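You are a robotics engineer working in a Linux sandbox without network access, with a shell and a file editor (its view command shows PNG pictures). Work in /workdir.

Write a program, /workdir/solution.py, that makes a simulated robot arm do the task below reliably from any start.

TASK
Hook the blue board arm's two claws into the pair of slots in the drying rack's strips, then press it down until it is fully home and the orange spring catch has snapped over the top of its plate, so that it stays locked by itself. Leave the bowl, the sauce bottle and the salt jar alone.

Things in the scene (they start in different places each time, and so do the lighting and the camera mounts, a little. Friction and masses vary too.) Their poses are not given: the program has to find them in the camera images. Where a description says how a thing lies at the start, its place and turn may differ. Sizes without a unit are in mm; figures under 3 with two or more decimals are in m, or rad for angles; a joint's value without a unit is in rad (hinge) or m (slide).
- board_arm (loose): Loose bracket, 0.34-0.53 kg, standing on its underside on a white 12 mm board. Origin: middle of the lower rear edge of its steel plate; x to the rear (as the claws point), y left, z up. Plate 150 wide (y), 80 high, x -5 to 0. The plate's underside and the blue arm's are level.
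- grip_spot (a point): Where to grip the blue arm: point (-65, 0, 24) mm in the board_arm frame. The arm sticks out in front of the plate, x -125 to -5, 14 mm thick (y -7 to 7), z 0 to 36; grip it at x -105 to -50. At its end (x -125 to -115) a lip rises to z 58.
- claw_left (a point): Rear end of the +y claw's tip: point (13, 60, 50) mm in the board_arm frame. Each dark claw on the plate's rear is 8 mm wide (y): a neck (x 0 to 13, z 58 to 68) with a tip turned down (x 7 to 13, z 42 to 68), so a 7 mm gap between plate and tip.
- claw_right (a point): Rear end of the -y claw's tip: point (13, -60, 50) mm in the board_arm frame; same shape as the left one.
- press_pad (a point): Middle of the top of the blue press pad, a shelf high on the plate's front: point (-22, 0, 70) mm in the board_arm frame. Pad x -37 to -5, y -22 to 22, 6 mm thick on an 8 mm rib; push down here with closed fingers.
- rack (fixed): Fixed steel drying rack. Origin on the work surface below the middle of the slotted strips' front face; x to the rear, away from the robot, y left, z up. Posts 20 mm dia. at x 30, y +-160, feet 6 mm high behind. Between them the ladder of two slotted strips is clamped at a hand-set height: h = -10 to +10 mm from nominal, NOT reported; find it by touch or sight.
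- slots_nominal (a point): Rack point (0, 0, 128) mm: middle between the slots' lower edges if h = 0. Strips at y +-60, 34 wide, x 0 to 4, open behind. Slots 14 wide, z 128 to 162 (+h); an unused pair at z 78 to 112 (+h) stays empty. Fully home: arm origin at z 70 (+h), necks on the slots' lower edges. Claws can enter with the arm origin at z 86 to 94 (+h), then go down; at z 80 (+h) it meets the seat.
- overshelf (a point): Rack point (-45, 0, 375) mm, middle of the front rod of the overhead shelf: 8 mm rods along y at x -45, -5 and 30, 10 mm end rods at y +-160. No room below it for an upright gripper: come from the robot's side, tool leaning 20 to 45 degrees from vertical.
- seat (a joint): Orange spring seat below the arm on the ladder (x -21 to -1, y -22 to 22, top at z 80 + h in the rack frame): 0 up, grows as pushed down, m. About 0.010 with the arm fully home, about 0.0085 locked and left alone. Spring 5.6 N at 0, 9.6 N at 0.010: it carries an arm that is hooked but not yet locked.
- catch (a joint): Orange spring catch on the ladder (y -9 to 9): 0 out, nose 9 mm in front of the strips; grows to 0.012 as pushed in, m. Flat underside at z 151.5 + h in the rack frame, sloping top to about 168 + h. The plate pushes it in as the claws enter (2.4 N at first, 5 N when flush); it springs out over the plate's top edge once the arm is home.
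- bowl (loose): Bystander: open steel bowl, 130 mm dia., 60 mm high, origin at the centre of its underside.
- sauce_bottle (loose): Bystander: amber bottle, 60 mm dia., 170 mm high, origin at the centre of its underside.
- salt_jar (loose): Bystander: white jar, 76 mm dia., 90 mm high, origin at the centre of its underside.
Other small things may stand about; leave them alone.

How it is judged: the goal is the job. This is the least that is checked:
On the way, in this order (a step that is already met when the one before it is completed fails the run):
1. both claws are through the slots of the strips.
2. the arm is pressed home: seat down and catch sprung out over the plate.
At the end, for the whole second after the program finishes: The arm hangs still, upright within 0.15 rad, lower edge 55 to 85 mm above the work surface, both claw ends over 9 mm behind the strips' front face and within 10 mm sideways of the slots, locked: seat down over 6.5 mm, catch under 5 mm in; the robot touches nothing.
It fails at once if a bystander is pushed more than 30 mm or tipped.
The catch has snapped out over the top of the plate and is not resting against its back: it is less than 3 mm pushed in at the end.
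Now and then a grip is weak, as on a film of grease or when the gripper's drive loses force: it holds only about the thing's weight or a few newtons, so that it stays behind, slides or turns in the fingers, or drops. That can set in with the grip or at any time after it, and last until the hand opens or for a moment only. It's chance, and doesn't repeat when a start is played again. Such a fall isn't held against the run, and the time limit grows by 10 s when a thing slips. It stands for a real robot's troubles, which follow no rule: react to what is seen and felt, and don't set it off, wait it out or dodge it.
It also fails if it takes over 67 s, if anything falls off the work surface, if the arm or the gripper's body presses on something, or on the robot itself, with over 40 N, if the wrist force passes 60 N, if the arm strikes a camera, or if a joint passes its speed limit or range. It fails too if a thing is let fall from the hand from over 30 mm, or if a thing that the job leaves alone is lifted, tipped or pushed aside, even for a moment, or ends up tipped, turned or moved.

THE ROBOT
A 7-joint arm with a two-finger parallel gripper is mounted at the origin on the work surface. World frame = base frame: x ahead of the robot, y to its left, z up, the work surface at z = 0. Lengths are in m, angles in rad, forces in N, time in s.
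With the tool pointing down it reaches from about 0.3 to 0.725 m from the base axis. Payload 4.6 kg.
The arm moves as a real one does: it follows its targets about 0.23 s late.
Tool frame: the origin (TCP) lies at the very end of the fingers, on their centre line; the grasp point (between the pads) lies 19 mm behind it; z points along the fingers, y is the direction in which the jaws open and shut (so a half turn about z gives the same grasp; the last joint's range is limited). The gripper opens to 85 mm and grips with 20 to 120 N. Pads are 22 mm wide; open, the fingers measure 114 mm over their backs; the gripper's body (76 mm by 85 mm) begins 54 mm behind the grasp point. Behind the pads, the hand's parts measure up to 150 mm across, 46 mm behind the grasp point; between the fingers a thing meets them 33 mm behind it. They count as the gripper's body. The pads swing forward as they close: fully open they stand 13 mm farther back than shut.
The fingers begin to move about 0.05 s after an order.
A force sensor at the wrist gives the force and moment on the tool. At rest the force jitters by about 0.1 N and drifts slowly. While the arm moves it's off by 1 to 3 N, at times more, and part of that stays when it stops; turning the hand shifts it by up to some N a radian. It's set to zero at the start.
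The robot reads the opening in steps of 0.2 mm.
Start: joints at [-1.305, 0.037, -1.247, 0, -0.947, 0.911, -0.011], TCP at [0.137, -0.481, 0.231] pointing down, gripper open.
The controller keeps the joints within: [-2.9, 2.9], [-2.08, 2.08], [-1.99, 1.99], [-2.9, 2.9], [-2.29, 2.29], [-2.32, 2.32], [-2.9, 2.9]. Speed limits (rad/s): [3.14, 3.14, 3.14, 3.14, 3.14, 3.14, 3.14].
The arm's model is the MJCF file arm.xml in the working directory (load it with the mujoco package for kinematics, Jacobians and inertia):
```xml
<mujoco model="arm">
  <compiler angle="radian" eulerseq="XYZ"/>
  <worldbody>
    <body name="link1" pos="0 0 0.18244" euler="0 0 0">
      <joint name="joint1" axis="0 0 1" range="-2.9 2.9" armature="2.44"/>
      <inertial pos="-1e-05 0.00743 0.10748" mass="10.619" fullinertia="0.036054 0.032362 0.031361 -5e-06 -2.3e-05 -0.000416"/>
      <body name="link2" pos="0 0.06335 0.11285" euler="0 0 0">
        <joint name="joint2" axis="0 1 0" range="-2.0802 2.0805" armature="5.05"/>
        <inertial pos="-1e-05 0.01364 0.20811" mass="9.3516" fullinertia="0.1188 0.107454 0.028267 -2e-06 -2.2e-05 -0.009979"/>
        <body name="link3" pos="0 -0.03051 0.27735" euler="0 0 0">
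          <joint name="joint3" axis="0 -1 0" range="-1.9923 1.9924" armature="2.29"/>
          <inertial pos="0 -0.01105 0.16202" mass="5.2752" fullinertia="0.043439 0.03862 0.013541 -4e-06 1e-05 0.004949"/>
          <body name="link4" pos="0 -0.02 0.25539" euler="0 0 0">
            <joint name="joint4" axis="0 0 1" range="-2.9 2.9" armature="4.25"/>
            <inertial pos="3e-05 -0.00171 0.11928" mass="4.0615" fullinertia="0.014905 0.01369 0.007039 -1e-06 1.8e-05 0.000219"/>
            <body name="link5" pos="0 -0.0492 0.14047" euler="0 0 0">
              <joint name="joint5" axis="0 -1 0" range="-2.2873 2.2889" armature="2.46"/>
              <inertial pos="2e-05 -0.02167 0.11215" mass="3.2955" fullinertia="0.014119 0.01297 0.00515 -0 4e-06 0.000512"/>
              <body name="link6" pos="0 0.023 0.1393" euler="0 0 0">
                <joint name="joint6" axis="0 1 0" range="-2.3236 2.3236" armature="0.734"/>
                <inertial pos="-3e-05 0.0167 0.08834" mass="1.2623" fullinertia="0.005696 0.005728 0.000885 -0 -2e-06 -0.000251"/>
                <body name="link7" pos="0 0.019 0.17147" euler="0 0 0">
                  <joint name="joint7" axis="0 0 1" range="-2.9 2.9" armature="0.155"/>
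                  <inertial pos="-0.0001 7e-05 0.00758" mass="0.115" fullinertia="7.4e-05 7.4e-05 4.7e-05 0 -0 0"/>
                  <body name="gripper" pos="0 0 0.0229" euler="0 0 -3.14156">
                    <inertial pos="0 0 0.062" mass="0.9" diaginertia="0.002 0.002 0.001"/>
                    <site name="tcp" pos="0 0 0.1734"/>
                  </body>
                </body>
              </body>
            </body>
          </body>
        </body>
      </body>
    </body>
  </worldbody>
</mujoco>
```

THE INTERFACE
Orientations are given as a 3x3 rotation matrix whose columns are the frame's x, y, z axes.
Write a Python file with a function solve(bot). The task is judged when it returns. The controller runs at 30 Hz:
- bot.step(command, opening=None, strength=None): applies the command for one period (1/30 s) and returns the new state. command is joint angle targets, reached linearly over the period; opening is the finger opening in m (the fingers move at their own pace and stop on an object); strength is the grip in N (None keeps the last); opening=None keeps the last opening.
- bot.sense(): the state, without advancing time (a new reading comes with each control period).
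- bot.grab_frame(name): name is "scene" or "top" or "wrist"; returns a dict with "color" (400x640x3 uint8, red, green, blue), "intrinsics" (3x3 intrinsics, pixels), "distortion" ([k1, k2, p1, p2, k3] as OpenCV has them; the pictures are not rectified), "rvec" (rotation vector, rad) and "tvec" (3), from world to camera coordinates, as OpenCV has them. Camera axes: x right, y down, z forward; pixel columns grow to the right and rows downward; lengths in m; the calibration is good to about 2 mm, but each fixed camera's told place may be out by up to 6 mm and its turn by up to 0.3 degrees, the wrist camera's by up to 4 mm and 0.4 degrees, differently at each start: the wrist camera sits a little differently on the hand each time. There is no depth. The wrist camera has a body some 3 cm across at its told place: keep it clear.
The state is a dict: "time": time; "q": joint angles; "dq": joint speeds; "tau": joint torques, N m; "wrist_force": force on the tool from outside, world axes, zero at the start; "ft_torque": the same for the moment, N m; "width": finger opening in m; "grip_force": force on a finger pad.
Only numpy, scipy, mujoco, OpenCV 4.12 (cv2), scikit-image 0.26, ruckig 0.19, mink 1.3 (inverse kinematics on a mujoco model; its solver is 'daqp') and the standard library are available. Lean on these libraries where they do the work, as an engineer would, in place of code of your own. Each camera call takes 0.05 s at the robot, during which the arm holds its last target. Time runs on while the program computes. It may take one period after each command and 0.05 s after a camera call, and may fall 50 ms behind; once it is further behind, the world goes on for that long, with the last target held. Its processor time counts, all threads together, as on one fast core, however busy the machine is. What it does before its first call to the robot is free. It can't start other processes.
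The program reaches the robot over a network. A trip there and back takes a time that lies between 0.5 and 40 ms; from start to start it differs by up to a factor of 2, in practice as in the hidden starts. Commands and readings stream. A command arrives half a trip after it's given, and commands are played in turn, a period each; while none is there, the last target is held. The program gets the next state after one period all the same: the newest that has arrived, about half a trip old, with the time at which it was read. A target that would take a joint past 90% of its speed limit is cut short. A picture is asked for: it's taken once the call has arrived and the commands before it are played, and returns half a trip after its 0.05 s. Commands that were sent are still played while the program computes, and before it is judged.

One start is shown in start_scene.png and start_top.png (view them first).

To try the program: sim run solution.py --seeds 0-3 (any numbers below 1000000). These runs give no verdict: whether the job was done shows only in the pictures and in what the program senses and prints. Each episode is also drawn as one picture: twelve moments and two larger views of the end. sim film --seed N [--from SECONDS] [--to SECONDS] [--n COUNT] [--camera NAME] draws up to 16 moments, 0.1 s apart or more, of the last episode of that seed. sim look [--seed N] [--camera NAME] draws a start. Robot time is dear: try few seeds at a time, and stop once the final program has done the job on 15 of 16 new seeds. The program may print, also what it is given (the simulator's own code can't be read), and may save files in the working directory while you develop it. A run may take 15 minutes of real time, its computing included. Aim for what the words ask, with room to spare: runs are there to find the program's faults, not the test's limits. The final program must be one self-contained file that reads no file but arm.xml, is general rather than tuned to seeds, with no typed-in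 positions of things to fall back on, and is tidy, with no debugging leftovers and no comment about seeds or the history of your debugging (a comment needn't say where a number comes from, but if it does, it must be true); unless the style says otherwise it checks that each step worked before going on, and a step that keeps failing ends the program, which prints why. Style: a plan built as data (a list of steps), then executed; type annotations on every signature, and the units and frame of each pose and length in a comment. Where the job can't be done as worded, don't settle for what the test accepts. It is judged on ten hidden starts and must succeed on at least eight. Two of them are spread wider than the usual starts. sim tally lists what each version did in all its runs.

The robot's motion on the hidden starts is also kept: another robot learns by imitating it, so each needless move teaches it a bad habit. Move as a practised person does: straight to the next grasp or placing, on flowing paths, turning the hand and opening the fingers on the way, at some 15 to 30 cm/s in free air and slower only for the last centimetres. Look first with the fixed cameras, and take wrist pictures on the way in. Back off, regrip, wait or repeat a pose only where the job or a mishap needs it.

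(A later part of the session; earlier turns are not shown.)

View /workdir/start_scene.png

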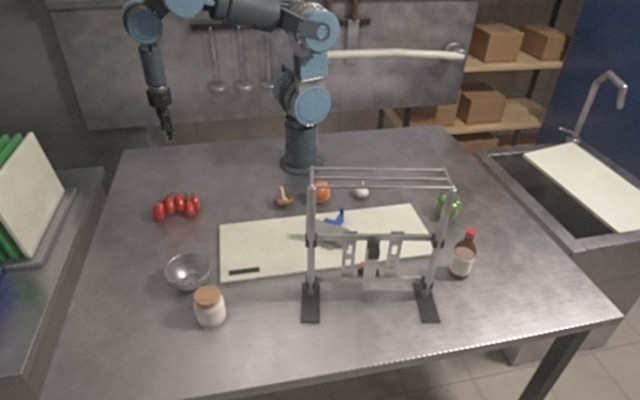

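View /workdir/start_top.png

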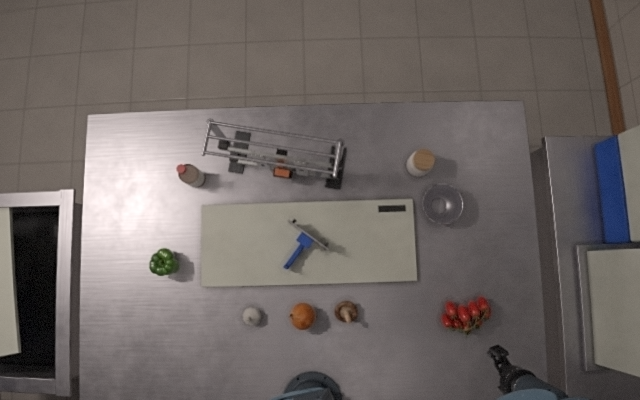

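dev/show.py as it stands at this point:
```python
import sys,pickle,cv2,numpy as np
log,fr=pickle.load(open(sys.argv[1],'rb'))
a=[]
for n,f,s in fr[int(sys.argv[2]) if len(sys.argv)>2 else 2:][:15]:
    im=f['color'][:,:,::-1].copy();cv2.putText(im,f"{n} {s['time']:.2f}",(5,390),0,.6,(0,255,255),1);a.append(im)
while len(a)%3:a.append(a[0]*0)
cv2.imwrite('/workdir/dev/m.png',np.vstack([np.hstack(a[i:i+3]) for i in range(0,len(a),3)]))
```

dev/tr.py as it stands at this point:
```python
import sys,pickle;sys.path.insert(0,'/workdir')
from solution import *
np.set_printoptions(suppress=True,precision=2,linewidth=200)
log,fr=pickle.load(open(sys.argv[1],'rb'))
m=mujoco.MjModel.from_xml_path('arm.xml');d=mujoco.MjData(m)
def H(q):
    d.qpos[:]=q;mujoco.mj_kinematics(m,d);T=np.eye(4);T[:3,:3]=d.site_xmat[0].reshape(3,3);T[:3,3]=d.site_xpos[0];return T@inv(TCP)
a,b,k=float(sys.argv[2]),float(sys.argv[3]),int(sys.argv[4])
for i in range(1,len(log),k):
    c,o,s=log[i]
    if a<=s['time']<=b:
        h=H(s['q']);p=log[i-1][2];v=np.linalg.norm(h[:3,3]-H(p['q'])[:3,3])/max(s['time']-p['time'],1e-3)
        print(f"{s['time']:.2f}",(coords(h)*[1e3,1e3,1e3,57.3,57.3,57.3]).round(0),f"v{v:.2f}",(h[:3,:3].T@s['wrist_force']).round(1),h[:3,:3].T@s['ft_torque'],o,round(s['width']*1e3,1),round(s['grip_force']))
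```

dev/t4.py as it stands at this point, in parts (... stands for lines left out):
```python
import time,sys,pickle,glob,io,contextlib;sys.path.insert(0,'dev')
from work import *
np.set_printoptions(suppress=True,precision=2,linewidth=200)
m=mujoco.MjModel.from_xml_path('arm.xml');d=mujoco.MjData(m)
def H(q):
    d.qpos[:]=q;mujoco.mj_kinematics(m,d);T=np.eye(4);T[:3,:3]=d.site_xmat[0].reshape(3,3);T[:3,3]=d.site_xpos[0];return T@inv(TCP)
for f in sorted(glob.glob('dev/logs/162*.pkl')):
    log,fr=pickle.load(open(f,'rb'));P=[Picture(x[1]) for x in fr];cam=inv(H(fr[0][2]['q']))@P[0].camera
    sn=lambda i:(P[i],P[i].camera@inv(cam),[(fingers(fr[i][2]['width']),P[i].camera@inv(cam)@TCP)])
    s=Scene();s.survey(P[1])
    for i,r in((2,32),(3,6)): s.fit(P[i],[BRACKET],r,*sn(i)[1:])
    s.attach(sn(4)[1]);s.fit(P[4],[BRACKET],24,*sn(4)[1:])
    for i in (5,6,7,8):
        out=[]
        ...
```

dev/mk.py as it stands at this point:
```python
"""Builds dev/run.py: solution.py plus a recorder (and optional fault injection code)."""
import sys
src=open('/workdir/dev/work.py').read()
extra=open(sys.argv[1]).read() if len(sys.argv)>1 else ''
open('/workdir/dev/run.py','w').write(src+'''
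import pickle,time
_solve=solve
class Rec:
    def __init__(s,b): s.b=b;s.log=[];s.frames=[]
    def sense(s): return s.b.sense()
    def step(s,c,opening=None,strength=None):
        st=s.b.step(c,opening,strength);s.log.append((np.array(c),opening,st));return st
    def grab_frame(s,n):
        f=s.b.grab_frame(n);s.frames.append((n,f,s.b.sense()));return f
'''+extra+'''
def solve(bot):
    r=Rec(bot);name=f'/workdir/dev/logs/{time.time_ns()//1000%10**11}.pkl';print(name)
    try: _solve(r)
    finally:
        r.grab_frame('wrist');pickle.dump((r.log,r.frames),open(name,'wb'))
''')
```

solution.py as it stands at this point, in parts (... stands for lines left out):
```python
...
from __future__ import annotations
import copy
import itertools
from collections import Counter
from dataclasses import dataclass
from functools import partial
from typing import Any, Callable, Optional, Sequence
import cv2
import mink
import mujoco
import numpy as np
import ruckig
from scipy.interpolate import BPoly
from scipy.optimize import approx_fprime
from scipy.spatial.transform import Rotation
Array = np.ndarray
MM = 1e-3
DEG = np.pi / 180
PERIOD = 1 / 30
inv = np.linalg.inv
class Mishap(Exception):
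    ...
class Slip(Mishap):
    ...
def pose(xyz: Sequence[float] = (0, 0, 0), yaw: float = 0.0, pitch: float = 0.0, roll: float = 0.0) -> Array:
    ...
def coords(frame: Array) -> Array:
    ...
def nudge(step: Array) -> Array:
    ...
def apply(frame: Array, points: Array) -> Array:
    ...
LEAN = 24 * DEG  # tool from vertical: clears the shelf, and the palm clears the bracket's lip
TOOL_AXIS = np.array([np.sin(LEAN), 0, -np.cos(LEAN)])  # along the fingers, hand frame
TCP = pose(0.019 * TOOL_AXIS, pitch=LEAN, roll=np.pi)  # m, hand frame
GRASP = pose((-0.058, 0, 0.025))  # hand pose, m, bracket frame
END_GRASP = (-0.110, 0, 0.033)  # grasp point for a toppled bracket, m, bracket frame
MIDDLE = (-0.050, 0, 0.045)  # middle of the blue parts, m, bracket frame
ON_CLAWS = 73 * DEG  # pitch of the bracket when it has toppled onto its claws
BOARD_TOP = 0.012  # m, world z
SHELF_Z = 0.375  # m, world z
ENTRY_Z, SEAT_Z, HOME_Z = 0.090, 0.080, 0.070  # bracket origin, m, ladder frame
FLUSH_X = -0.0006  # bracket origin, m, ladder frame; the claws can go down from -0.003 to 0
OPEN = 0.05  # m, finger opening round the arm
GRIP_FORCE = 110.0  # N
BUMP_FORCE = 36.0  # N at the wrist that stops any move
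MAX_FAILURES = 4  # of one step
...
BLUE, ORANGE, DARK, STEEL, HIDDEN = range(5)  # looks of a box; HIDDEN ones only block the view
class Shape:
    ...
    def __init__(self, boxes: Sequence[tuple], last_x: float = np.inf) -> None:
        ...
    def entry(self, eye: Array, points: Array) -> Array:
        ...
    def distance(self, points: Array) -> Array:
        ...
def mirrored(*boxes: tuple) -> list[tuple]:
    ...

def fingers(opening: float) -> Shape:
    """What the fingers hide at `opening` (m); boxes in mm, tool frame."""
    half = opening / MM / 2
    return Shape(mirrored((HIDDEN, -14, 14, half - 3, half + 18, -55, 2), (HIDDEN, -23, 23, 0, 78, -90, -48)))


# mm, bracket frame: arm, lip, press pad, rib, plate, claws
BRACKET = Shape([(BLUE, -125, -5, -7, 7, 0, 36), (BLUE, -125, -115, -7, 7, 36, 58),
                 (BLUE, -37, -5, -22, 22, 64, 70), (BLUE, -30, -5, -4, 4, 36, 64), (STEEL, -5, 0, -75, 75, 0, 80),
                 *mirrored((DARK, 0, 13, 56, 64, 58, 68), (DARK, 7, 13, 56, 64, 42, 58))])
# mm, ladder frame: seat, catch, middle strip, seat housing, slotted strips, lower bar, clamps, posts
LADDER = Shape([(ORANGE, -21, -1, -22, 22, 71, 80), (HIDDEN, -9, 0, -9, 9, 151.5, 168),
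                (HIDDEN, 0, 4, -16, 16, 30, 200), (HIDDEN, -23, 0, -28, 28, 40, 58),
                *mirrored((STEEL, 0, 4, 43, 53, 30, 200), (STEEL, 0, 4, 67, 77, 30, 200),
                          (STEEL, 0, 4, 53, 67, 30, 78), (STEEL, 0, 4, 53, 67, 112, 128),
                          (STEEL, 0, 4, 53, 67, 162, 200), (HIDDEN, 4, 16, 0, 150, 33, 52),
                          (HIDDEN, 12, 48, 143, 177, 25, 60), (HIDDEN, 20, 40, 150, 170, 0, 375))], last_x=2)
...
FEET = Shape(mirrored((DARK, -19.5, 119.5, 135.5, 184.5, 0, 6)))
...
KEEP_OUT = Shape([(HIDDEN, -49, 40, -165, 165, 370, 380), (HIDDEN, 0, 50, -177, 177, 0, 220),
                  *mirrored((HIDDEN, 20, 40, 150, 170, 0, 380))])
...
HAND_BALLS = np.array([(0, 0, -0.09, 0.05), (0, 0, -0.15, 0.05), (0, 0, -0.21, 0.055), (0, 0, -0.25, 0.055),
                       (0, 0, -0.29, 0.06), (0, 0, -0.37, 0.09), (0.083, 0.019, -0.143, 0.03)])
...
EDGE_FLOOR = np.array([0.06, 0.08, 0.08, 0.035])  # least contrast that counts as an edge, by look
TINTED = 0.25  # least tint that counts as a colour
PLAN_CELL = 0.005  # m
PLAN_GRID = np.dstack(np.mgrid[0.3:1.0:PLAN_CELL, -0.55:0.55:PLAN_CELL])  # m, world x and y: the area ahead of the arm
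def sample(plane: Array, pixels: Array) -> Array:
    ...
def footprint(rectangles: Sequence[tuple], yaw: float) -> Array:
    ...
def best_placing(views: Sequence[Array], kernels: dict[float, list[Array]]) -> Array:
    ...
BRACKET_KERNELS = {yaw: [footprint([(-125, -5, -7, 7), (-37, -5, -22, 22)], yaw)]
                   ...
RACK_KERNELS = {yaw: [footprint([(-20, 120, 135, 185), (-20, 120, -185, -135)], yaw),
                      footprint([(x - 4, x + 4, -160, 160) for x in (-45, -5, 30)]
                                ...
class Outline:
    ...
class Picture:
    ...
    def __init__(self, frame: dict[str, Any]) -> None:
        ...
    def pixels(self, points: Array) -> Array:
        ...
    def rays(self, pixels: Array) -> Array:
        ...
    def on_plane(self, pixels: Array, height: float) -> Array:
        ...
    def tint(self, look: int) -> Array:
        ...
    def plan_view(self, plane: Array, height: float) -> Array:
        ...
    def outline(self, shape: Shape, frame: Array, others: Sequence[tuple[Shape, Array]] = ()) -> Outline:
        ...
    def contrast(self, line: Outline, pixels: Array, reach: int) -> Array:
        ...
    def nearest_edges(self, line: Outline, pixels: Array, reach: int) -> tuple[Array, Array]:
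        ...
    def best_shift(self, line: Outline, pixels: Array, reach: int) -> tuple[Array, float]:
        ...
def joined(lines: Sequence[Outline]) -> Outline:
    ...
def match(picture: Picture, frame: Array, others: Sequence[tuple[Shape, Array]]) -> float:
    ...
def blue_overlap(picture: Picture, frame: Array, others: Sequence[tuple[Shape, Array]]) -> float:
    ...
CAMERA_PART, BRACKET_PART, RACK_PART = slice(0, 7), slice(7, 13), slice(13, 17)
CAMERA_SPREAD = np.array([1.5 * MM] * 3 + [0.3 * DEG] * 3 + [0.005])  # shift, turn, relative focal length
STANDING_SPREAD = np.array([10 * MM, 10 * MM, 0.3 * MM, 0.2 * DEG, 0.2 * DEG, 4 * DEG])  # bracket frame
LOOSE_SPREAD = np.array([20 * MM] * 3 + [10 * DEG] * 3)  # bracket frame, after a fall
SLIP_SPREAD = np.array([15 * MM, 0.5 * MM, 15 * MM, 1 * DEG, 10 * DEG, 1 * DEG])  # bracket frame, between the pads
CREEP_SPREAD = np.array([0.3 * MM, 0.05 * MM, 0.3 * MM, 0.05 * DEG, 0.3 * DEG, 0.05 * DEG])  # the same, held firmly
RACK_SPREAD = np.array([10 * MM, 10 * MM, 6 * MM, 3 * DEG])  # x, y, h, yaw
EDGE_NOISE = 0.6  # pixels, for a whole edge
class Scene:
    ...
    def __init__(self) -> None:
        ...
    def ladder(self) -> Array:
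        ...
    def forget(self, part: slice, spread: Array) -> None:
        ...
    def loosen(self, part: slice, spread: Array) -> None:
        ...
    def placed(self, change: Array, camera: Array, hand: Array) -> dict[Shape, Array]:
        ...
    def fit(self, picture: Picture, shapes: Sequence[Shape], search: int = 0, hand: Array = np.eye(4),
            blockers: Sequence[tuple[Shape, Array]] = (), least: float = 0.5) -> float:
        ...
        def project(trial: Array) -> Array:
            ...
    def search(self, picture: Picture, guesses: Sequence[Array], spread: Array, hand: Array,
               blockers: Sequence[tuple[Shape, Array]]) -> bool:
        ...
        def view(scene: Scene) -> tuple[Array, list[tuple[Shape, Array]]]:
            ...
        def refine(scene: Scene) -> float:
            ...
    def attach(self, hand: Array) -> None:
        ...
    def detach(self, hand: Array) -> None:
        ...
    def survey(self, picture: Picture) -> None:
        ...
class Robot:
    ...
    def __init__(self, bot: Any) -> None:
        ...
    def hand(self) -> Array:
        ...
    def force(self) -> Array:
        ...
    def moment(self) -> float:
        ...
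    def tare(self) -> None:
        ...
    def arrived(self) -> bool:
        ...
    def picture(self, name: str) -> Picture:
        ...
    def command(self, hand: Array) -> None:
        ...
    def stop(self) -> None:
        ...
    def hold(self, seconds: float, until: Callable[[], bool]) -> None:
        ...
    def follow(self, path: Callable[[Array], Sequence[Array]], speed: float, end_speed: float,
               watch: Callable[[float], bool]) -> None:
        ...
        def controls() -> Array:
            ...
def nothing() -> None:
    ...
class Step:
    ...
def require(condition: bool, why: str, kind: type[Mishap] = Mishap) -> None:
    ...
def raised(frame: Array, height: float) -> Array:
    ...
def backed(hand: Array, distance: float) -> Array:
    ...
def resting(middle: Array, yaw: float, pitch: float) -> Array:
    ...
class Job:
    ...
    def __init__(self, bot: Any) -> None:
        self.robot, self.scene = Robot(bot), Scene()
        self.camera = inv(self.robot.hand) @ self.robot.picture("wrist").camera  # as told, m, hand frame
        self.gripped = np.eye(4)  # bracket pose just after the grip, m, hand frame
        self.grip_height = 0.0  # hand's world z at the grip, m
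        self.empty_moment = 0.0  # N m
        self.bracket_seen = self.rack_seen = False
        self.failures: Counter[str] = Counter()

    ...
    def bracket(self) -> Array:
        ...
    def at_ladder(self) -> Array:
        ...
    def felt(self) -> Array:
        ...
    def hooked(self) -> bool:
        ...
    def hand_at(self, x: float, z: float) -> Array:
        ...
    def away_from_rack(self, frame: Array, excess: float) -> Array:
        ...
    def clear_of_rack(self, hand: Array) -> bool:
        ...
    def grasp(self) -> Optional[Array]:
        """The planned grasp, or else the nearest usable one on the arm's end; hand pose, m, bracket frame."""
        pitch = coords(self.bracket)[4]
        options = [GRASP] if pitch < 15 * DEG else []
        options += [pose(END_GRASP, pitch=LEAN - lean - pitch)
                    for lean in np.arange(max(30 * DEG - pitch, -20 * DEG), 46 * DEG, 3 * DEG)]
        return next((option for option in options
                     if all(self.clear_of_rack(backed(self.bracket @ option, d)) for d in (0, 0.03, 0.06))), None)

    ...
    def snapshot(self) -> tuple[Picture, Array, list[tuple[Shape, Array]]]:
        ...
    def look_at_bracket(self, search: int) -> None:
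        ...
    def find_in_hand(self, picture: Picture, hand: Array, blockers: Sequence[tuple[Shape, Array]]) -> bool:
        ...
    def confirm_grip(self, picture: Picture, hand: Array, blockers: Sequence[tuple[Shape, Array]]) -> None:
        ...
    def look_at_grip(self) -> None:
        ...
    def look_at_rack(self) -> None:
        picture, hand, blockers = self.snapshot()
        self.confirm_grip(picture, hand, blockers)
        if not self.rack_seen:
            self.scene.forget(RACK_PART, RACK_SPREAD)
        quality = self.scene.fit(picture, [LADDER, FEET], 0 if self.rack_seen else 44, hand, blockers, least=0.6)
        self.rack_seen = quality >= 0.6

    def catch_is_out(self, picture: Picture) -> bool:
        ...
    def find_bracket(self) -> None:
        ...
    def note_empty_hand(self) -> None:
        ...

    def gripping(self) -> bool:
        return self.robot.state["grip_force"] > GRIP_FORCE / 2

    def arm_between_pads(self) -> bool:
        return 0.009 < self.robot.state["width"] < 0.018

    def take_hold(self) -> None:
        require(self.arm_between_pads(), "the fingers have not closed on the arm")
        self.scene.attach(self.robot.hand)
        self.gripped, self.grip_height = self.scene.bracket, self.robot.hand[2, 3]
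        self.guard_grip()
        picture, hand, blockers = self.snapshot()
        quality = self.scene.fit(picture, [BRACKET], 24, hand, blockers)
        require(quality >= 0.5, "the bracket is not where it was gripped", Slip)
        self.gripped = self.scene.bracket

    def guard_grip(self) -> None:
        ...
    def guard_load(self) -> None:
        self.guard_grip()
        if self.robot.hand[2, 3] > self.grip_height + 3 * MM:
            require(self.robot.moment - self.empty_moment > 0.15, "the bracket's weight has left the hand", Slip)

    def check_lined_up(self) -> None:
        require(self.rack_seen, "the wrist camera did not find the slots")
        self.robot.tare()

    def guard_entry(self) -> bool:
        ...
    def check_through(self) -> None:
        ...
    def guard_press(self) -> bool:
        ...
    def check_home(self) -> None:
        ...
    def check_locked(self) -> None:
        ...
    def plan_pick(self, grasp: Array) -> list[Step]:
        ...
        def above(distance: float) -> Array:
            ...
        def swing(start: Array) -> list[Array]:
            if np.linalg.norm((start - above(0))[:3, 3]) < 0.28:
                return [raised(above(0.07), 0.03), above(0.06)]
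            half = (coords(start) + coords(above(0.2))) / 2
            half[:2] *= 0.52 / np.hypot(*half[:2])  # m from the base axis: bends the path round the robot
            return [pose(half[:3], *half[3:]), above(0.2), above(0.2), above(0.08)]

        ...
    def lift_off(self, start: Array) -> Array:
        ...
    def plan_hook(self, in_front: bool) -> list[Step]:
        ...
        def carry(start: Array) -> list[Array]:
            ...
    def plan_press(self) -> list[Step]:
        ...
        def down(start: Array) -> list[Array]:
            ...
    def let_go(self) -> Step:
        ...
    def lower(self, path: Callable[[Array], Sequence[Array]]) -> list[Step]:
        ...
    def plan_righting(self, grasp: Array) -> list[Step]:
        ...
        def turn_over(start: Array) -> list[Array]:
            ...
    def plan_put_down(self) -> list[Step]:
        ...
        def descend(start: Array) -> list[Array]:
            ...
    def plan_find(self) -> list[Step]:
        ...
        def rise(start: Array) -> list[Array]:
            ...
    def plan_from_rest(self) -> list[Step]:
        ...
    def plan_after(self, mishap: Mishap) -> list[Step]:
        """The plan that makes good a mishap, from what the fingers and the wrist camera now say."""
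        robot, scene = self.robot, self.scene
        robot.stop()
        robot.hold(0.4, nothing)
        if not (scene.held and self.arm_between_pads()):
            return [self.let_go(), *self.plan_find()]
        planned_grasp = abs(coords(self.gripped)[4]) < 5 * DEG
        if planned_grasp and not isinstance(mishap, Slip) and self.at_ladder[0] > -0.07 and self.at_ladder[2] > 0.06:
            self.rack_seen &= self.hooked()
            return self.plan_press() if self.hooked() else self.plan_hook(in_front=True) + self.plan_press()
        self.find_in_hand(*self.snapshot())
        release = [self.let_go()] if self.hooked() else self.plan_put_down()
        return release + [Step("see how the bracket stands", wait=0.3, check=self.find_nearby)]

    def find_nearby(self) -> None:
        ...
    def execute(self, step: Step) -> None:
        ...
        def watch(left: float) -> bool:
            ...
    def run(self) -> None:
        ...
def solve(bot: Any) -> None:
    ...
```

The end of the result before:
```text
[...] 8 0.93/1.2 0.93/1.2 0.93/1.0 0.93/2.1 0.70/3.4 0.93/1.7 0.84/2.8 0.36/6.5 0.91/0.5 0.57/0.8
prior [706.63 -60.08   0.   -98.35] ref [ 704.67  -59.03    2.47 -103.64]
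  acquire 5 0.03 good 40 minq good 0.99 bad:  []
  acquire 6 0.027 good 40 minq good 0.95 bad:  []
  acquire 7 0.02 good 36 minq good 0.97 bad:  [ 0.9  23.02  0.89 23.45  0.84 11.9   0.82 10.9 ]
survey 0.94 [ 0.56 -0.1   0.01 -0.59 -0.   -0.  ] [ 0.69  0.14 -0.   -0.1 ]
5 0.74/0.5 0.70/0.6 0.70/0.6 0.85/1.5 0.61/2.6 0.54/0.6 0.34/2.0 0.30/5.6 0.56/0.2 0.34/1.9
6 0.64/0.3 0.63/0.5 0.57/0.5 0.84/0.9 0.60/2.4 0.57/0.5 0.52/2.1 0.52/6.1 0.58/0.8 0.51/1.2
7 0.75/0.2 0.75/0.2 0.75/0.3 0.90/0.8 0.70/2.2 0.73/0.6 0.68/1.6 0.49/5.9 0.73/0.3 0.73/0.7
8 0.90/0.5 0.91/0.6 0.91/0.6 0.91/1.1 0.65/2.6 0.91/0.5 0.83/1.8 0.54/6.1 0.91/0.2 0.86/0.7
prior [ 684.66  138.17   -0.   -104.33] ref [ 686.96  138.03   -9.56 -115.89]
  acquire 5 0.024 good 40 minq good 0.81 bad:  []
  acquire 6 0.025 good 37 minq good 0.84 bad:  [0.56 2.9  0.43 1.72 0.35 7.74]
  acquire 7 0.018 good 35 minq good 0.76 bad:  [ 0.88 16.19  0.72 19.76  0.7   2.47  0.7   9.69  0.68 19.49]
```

```bash
cd /workdir; python - <<'E'
s=open('dev/t4.py').read()
s=s[:s.index("    for i in (5,6,7,8):")]+'''    for i in (4,6,8):
        p,h,b=sn(i);F=s.placed(np.zeros(17),p.camera,h);ln=p.outline(BRACKET,F[BRACKET],[(b[0][0],inv(p.camera)@b[0][1])]);px=p.pixels(apply(F[BRACKET],ln.points));t,f_=p.nearest_edges(ln,px,4);r=((t-px)*ln.normals).sum(1)
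        for e in np.unique(ln.edges):
            k=ln.edges==e
            if (k&f_).sum(): E.setdefault(e,[ln.points[k].mean(0)*1e3,k.sum(),[]])[2].append(np.median(r[k&f_]))
for e,(p,n,v) in sorted(E.items()): print(e//12,'xyz'[e%12//4],p.round(0),n,np.array(v).round(1))
'''
open('dev/t5.py','w').write(s.replace("for f in sorted","E={}\nfor f in sorted"))
E
python dev/t5.py
```

```text
survey 0.76 [ 0.55  0.02  0.01  0.34 -0.   -0.  ] [0.69 0.01 0.   0.13]
survey 0.88 [ 0.49 -0.18  0.01 -0.32 -0.    0.  ] [ 0.71  0.01  0.   -0.04]
survey 0.88 [ 0.58  0.26  0.01  0.37 -0.    0.  ] [ 0.71 -0.05  0.   -0.1 ]
survey 0.94 [ 0.56 -0.1   0.01 -0.59 -0.   -0.  ] [ 0.69  0.14 -0.   -0.1 ]
0 x [-46.   7.  36.] 1 [-0.7 -0.3 -0.2 -1.2 -0.9 -1.  -1.1 -0.5 -0.5 -0.4 -0.6 -0.4]
2 x [-21. -22.  70.] 10 [-1.  -1.6 -1.6 -0.7 -1.1 -1.2 -0.9 -1.4 -1.5 -1.4 -1.7 -1.5]
2 x [-21.  22.  70.] 10 [-0.1 -0.1  0.1 -1.1 -1.  -1.1 -0.6 -1.3 -1.3 -0.1 -0.3 -0.2]
2 y [-37.   3.  70.] 10 [-0.3 -0.9 -0.4 -0.8 -1.2 -0.8 -0.6 -1.  -0.6 -0.6 -1.2 -0.6]
4 y [ -5. -10.   0.] 8 [ 0.1  0.2  0.2  0.  -0.1  0.5  0.2 -0.1 -0.1 -1.4  0.7  0.6]
4 y [  0. -10.  80.] 14 [ 0.  -0.7 -0.6 -0.6 -0.9 -1.1 -0.1 -1.3 -2.1 -0.3 -1.2 -0.5]
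4 z [ -5. -75.  40.] 16 [-0.7 -0.8 -0.7 -0.8 -1.1 -0.9 -1.  -1.3 -0.8 -0.4 -1.1 -0.4]
4 z [-5. 75. 32.] 13 [-0.1  0.   0.2 -0.1  0.2  0.4 -0.1 -0.2  0.1 -0.   0.1  0.2]
5 x [ 8. 64. 68.] 3 [3.1 2.7 1.2 3.9 1.3 0.6 2.2 2.1]
5 y [13. 60. 68.] 2 [ 1.2  1.4  0.5  1.4  0.6  1.1  1.3 -0.7]
5 z [13. 56. 63.] 3 [-0.7 -0.6 -1.  -0.4 -0.6 -0.4 -0.4 -1.8 -1.3]
6 x [  8. -64.  68.] 3 [0.9 0.5 0.4 1.2 0.5 0.2 0.3 0.1]
6 y [ 13. -60.  68.] 2 [0.6 1.2 0.3 1.4 0.8 1.  0.1 0.5]
6 z [ 13. -56.  63.] 3 [-0.8 -0.2 -1.3 -0.7  0.1 -2.8 -0.9 -0.3 -3.2 -1.  -0.5]
7 z [13. 56. 52.] 4 [-0.7 -1.5 -2.2 -0.4 -1.3 -1.8 -0.5 -0.6 -0.6 -0.7 -1.1  1.1]
8 z [ 13. -56.  52.] 4 [-0.7 -0.4 -1.8 -0.7 -0.  -0.7 -0.3  0.3 -1.1 -0.6  1. ]
```

```bash
cd /workdir; python - <<'E'
s=open('dev/work.py').read()
s=s.replace("(BLUE, -37, -5, -22, 22, 64, 70)","(BLUE, -36.8, -5, -21.8, 21.8, 64, 70)").replace("# mm, bracket frame: arm, lip, press pad,","# mm, bracket frame: arm, lip, press pad (less its rounded rim),")
s=s.replace('''        if not self.rack_seen:
            self.scene.loosen(RACK_PART, RACK_SPREAD)
        quality = self.scene.fit(picture, [LADDER, FEET], 0 if self.rack_seen else 35, hand, blockers, least=0.6)
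        self.rack_seen = quality >= 0.6
''','''        if not self.rack_sightings:
            self.scene.loosen(RACK_PART, RACK_SPREAD)
        quality = self.scene.fit(picture, [LADDER, FEET], 0 if self.rack_sightings else 35, hand, blockers, least=0.6)
        self.rack_sightings = self.rack_sightings + 1 if quality >= 0.6 else 0
''')
s=s.replace("        self.bracket_seen = self.rack_seen = False\n","        self.bracket_seen = False\n        self.rack_sightings = 0  # wrist pictures in a row that agree with the rack's estimate\n")
s=s.replace("require(self.rack_seen,","require(self.rack_sightings >= 2,").replace("self.rack_seen &= self.hooked()","self.rack_sightings = 0")
open('dev/work.py','w').write(s)
E
cat > dev/inj.py <<'E'
# fault injection for development: CASES is consumed by start, keyed on the surveyed bracket position
_run=Job.execute
def _exec(self,step):
    self.robot.bot.job=self;self.robot.bot.cur=step.name;self.robot.bot.t0=self.robot.state['time'];return _run(self,step)
Job.execute=_exec
_step=Rec.step
def _inj(s,c,opening=None,strength=None):
    now=s.b.sense()['time']
    if not hasattr(s,'on') and getattr(s,'cur','')==CASE[0] and now-s.t0>=CASE[1]:
        s.on=now;print('INJECT',CASE,round(now,2),(s.job.at_ladder[:3]*1e3).round())
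    weak=hasattr(s,'on') and not hasattr(s,'off')
    if weak and (now-s.on>CASE[3] or opening>0.02): s.off=1;weak=False
    st=_step(s,c,CASE[2] if weak else opening,20 if weak else strength)
    if weak and CASE[4]: st=dict(st,grip_force=107.,width=.0125)
    return st
Rec.step=_inj
E
cat > dev/go.sh <<'E'
#!/bin/sh
# go.sh seed 'case tuple'
cd /workdir; (echo "CASE=$2"; cat dev/inj.py) > dev/case.py; python dev/mk.py dev/case.py; sim run dev/run.py --seeds $1
E
chmod +x dev/go.sh; dev/go.sh 5 '("carry to the rack",0.9,0.015,0.6,True)'; python dev/show.py $(ls -t dev/logs/*|head -1) 4
```

View /workdir/dev/m.png

```text
seed 5: ran (22.44 s, 2.2 s of it while the program computed)
  peaks (forces smoothed over 0.04 s; joint_speed as a share of its limit): {'wrist_N': 30.23, 'joint_speed': 0.35}
  printed:
    /workdir/dev/logs/16507246134.pkl
    survey 0.98 [ 0.523  0.174  0.012 -0.429  0.    -0.   ] [ 0.705 -0.02   0.    -0.089]
    0.0 reach over the bracket
      bracket 0.93 [523.8 170.9  12.  -24.7   0.    0. ]
    3.85 come down round the arm
      bracket 0.82 [523.9 170.9  12.  -24.7   0.    0. ]
    4.97 grip the arm
      hold 0.98 [-58.5   0.1  25.   -0.    0.1  -0.1]
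    5.27 carry to the rack
    INJECT ('carry to the rack', 0.9, 0.015, 0.6, True) 6.18 [-176.  122.   57.]
    6.3 s, carry to the rack: the bracket's weight has left the hand
      search [0.02 0.02 0.01 0.02 0.02 0.03] [  35.7   -1.9 -157.9   -1.9   61.9    4.9]
    6.72 bring the bracket down
    8.35 set the bracket down
    8.95 let go
    9.22 see how the bracket stands
      search [0. 0. 0.] [548.2  94.6  20.3 -16.2  -0.2   0.5]
    9.5 s, see how the bracket stands: the bracket has not stayed where it was let go
    10.18 let go
    10.18 look for the bracket
      search [0.73 0.74 0.73 0.74 0.74 0.74] [542.6  52.1  11.7  -3.6   0.2   0.4]
    11.75 reach over the bracket
      bracket 0.87 [542.1  52.4  11.9  -3.5   0.1   0.1]
    13.62 come down round the arm
      bracket 0.83 [542.1  53.1  12.2  -3.3  -0.2   0.3]
    14.59 grip the arm
      hold 0.94 [-58.3   0.1  25.4   0.    0.1  -0. ]
    14.89 carry to the rack
    16.1 line up with the slots
      grip 0.96 0.2  rack 0.95 [706.6 -20.   -1.2  -5.3] [-83.8   0.7  94.1]
      grip 0.88 0.3  rack 0.96 [706.5 -20.   -1.2  -5.3] [-60.7  -0.8  93.3]
      grip 0.9 0.5  rack 0.97 [706.3 -20.   -1.1  -5.3] [-43.2  -0.1  90.9]
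    17.16 put the claws through
      grip 0.94 0.7  through [-2.   0.  89.3] [-5.4  0.5 -1. ]
    18.36 lower onto the seat
    19.27 press home
      home [ 0.2  0.3 68.6] [-21.   -1.4  23.8]
      catch [[0.5  0.49 0.5  0.6  0.6  0.59]]
    20.0 let go
    20.24 leave the bracket
      locked True [ 0.2  0.3 70.8  0.1 -0.3  0.1]
      catch [[0.5  0.5  0.5  0.55 0.56 0.55]]
    The bracket is home and the catch is out over its plate.
seed 5 drawn, picture: /workdir/pics/film_12_5.png
1 run
```

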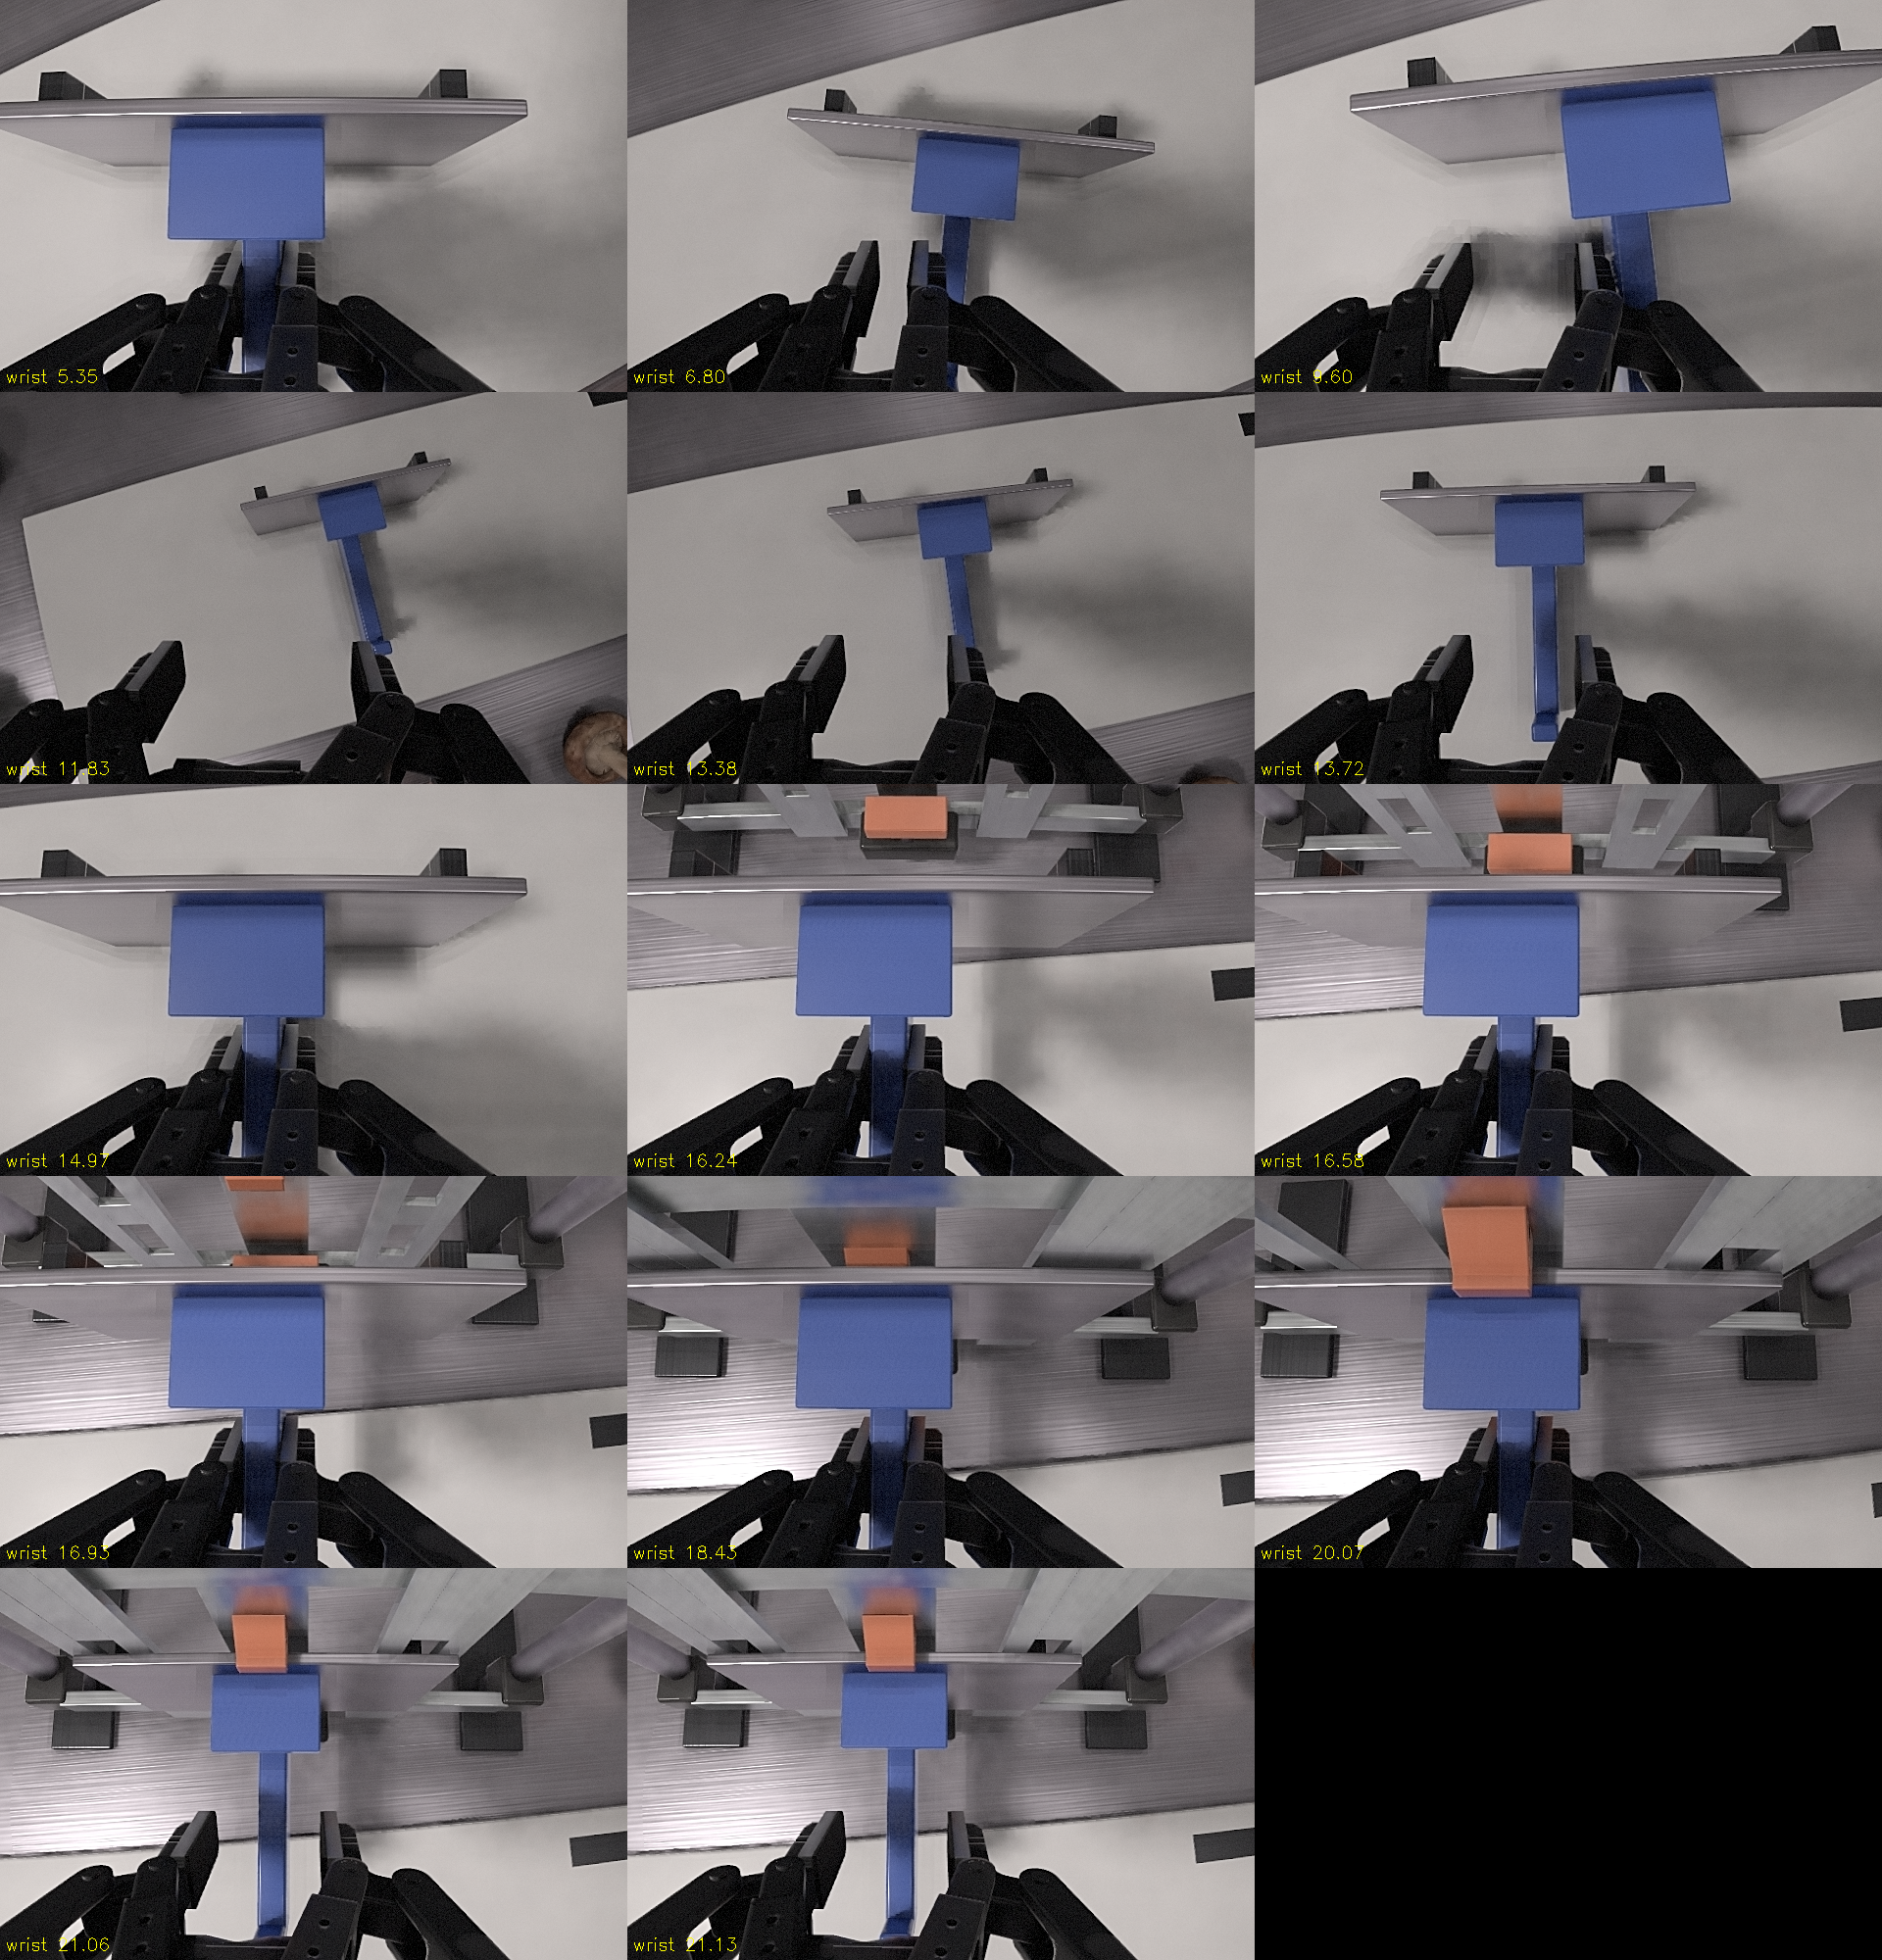

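```bash
cd /workdir; python - <<'E'
s=open('dev/work.py').read()
s=s.replace("return [raised(above(0.07), 0.03), above(0.06)]","return [above(0.12), above(0.11), above(0.075)]")
s=s.replace("for d in (0, 0.03, 0.06))), None)","for d in (0, 0.04, 0.08))), None)")
s=s.replace('''        self.find_in_hand(*self.snapshot())
''','''        if not self.find_in_hand(*self.snapshot()) and not self.loaded():
            return [self.let_go(), *self.plan_find()]
''')
s=s.replace('''            require(self.robot.moment - self.empty_moment > 0.15, "the bracket's weight has left the hand", Slip)''','''            require(self.loaded(), "the bracket's weight has left the hand", Slip)''')
s=s.replace('''    def take_hold(''','''    def loaded(self) -> bool:
        return self.robot.moment - self.empty_moment > 0.15

    def take_hold(''')
open('dev/work.py','w').write(s)
s=open('dev/inj.py').read()
s=s.replace("st=dict(st,grip_force=107.,width=.0125)","\n        s.zero=getattr(s,'zero',0)+1 if st['grip_force']<.05 else 0\n        if s.zero>5: s.off=1\n        st=dict(st,grip_force=107.)")
open('dev/inj.py','w').write(s)
E
dev/go.sh 8 '("line up with the slots",0.0,0.0136,9,True)'; f=$(ls -t dev/logs/*|head -1); python dev/show.py $f 4;  python dev/tr.py $f 5.5 7 2
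```

View /workdir/dev/m.png

```text
seed 8: ran (12.08 s, 0.33 s of it while the program computed)
  peaks (forces smoothed over 0.04 s; joint_speed as a share of its limit): {'wrist_N': 27.9, 'joint_speed': 0.41}
  printed:
    /workdir/dev/logs/16571309280.pkl
    survey 0.95 [ 0.554 -0.022  0.012 -0.153 -0.     0.   ] [ 0.704 -0.034  0.     0.114]
    0.0 reach over the bracket
      bracket 0.97 [553.2 -16.6  12.   -9.2   0.    0. ]
    3.27 come down round the arm
      bracket 0.84 [552.8 -19.3  12.   -9.4   0.   -0. ]
    4.38 grip the arm
      hold 0.97 [-58.1  -0.1  25.    0.1   0.    0. ]
    4.67 carry to the rack
    5.84 line up with the slots
    INJECT ('line up with the slots', 0.0, 0.0136, 9, True) 5.84 [-92.   2.  91.]
      grip 0.84 0.3  rack 0.84 [704.9 -31.8  -1.3   6.4] [-84.9   0.7  93.7]
      grip 0.9 0.4  rack 0.8 [704.5 -31.8  -1.2   6.3] [-60.1   0.1  93.5]
      grip 0.91 0.7  rack 0.83 [704.3 -31.7  -1.3   6.4] [-42.7  -0.   90.9]
    6.89 put the claws through
      grip 0.95 0.6  through [-2.   0.  89.4] [-4.7 -0.1 -0.6]
    8.09 lower onto the seat
    8.99 press home
      home [-0.3 -0.4 69.4] [-23.7  -0.2  20.4]
      catch [[0.54 0.55 0.55 0.58 0.58 0.58]]
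    9.66 let go
    9.9 leave the bracket
      locked True [-0.8 -0.9 71.2 -0.2  0.1  0.2]
      catch [[0.53 0.53 0.54 0.57 0.58 0.59]]
    The bracket is home and the catch is out over its plate.
seed 8 drawn, picture: /workdir/pics/film_13_8.png
1 run
5.54 [510. -34.  95.  -0.   1.   0.] v0.17 [ 1.8 -0.1 -3.4] [-0.01  0.68 -0.06] 0.0 12.5 107
5.61 [518. -38. 102.   2.   0.   0.] v0.18 [ 3.  -1.1 -2. ] [-0.01  0.63 -0.05] 0.0 12.5 107
5.67 [528. -41. 108.   3.   0.   0.] v0.18 [ 2.  -0.6 -3.1] [-0.01  0.63 -0.05] 0.0 12.5 107
5.74 [539. -44. 112.   4.   0.   0.] v0.18 [ 2.9 -0.1 -2.1] [-0.02  0.6  -0.06] 0.0 12.5 107
5.81 [549. -45. 115.   5.   0.   0.] v0.16 [ 4.9  0.4 -1.8] [-0.03  0.58 -0.05] 0.0 12.5 107
5.88 [559. -46. 117.   6.   0.   0.] v0.14 [ 3.6  0.4 -2.6] [-0.01  0.56 -0.05] 0.0136 12.4 107
6.02 [573. -47. 118.   6.   0.   0.] v0.10 [ 4.5 -0.3 -2.3] [-0.    0.58 -0.04] 0.0136 13.7 22
6.08 [578. -47. 118.   6.   0.   0.] v0.06 [ 3.6 -0.2 -2.7] [-0.    0.6  -0.05] 0.0136 13.7 22
6.15 [581. -46. 118.   6.   0.   0.] v0.06 [ 3.9 -0.2 -2.8] [-0.    0.63 -0.04] 0.0136 13.7 22
6.22 [585. -45. 117.   7.   0.   0.] v0.06 [ 3.1  0.3 -2.7] [ 0.02  0.62 -0.04] 0.0136 13.7 22
6.35 [593. -44. 116.   7.  -0.   0.] v0.06 [ 4.6  1.  -2.8] [ 0.01  0.6  -0.03] 0.0136 13.7 22
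6.42 [597. -44. 116.   7.  -0.   0.] v0.05 [ 3.9 -0.2 -2.5] [ 0.    0.61 -0.04] 0.0136 13.7 22
6.48 [600. -44. 115.   7.   0.   0.] v0.04 [ 3.8 -0.4 -2.4] [ 0.01  0.64 -0.04] 0.0136 13.7 22
6.55 [603. -43. 115.   7.  -0.   0.] v0.05 [ 3.8 -0.2 -2.8] [ 0.01  0.64 -0.03] 0.0136 13.7 22
6.69 [611. -42. 114.   6.  -0.   0.] v0.06 [ 4.2  0.6 -3.3] [ 0.01  0.6  -0.04] 0.0136 13.7 22
6.76 [614. -42. 114.   6.  -0.   0.] v0.04 [ 4.3  0.5 -2.5] [ 0.01  0.61 -0.04] 0.0136 13.7 22
6.83 [616. -42. 114.   6.  -0.   0.] v0.04 [ 3.7  0.4 -2.7] [ 0.    0.64 -0.03] 0.0136 13.7 22
6.89 [619. -41. 114.   6.  -0.   0.] v0.04 [ 4.  -0.  -2.4] [ 0.01  0.64 -0.05] 0.0136 13.7 22
6.96 [622. -41. 114.   6.  -0.   0.] v0.04 [ 4.   0.3 -2.5] [ 0.01  0.61 -0.05] 0.0136 13.7 22
```

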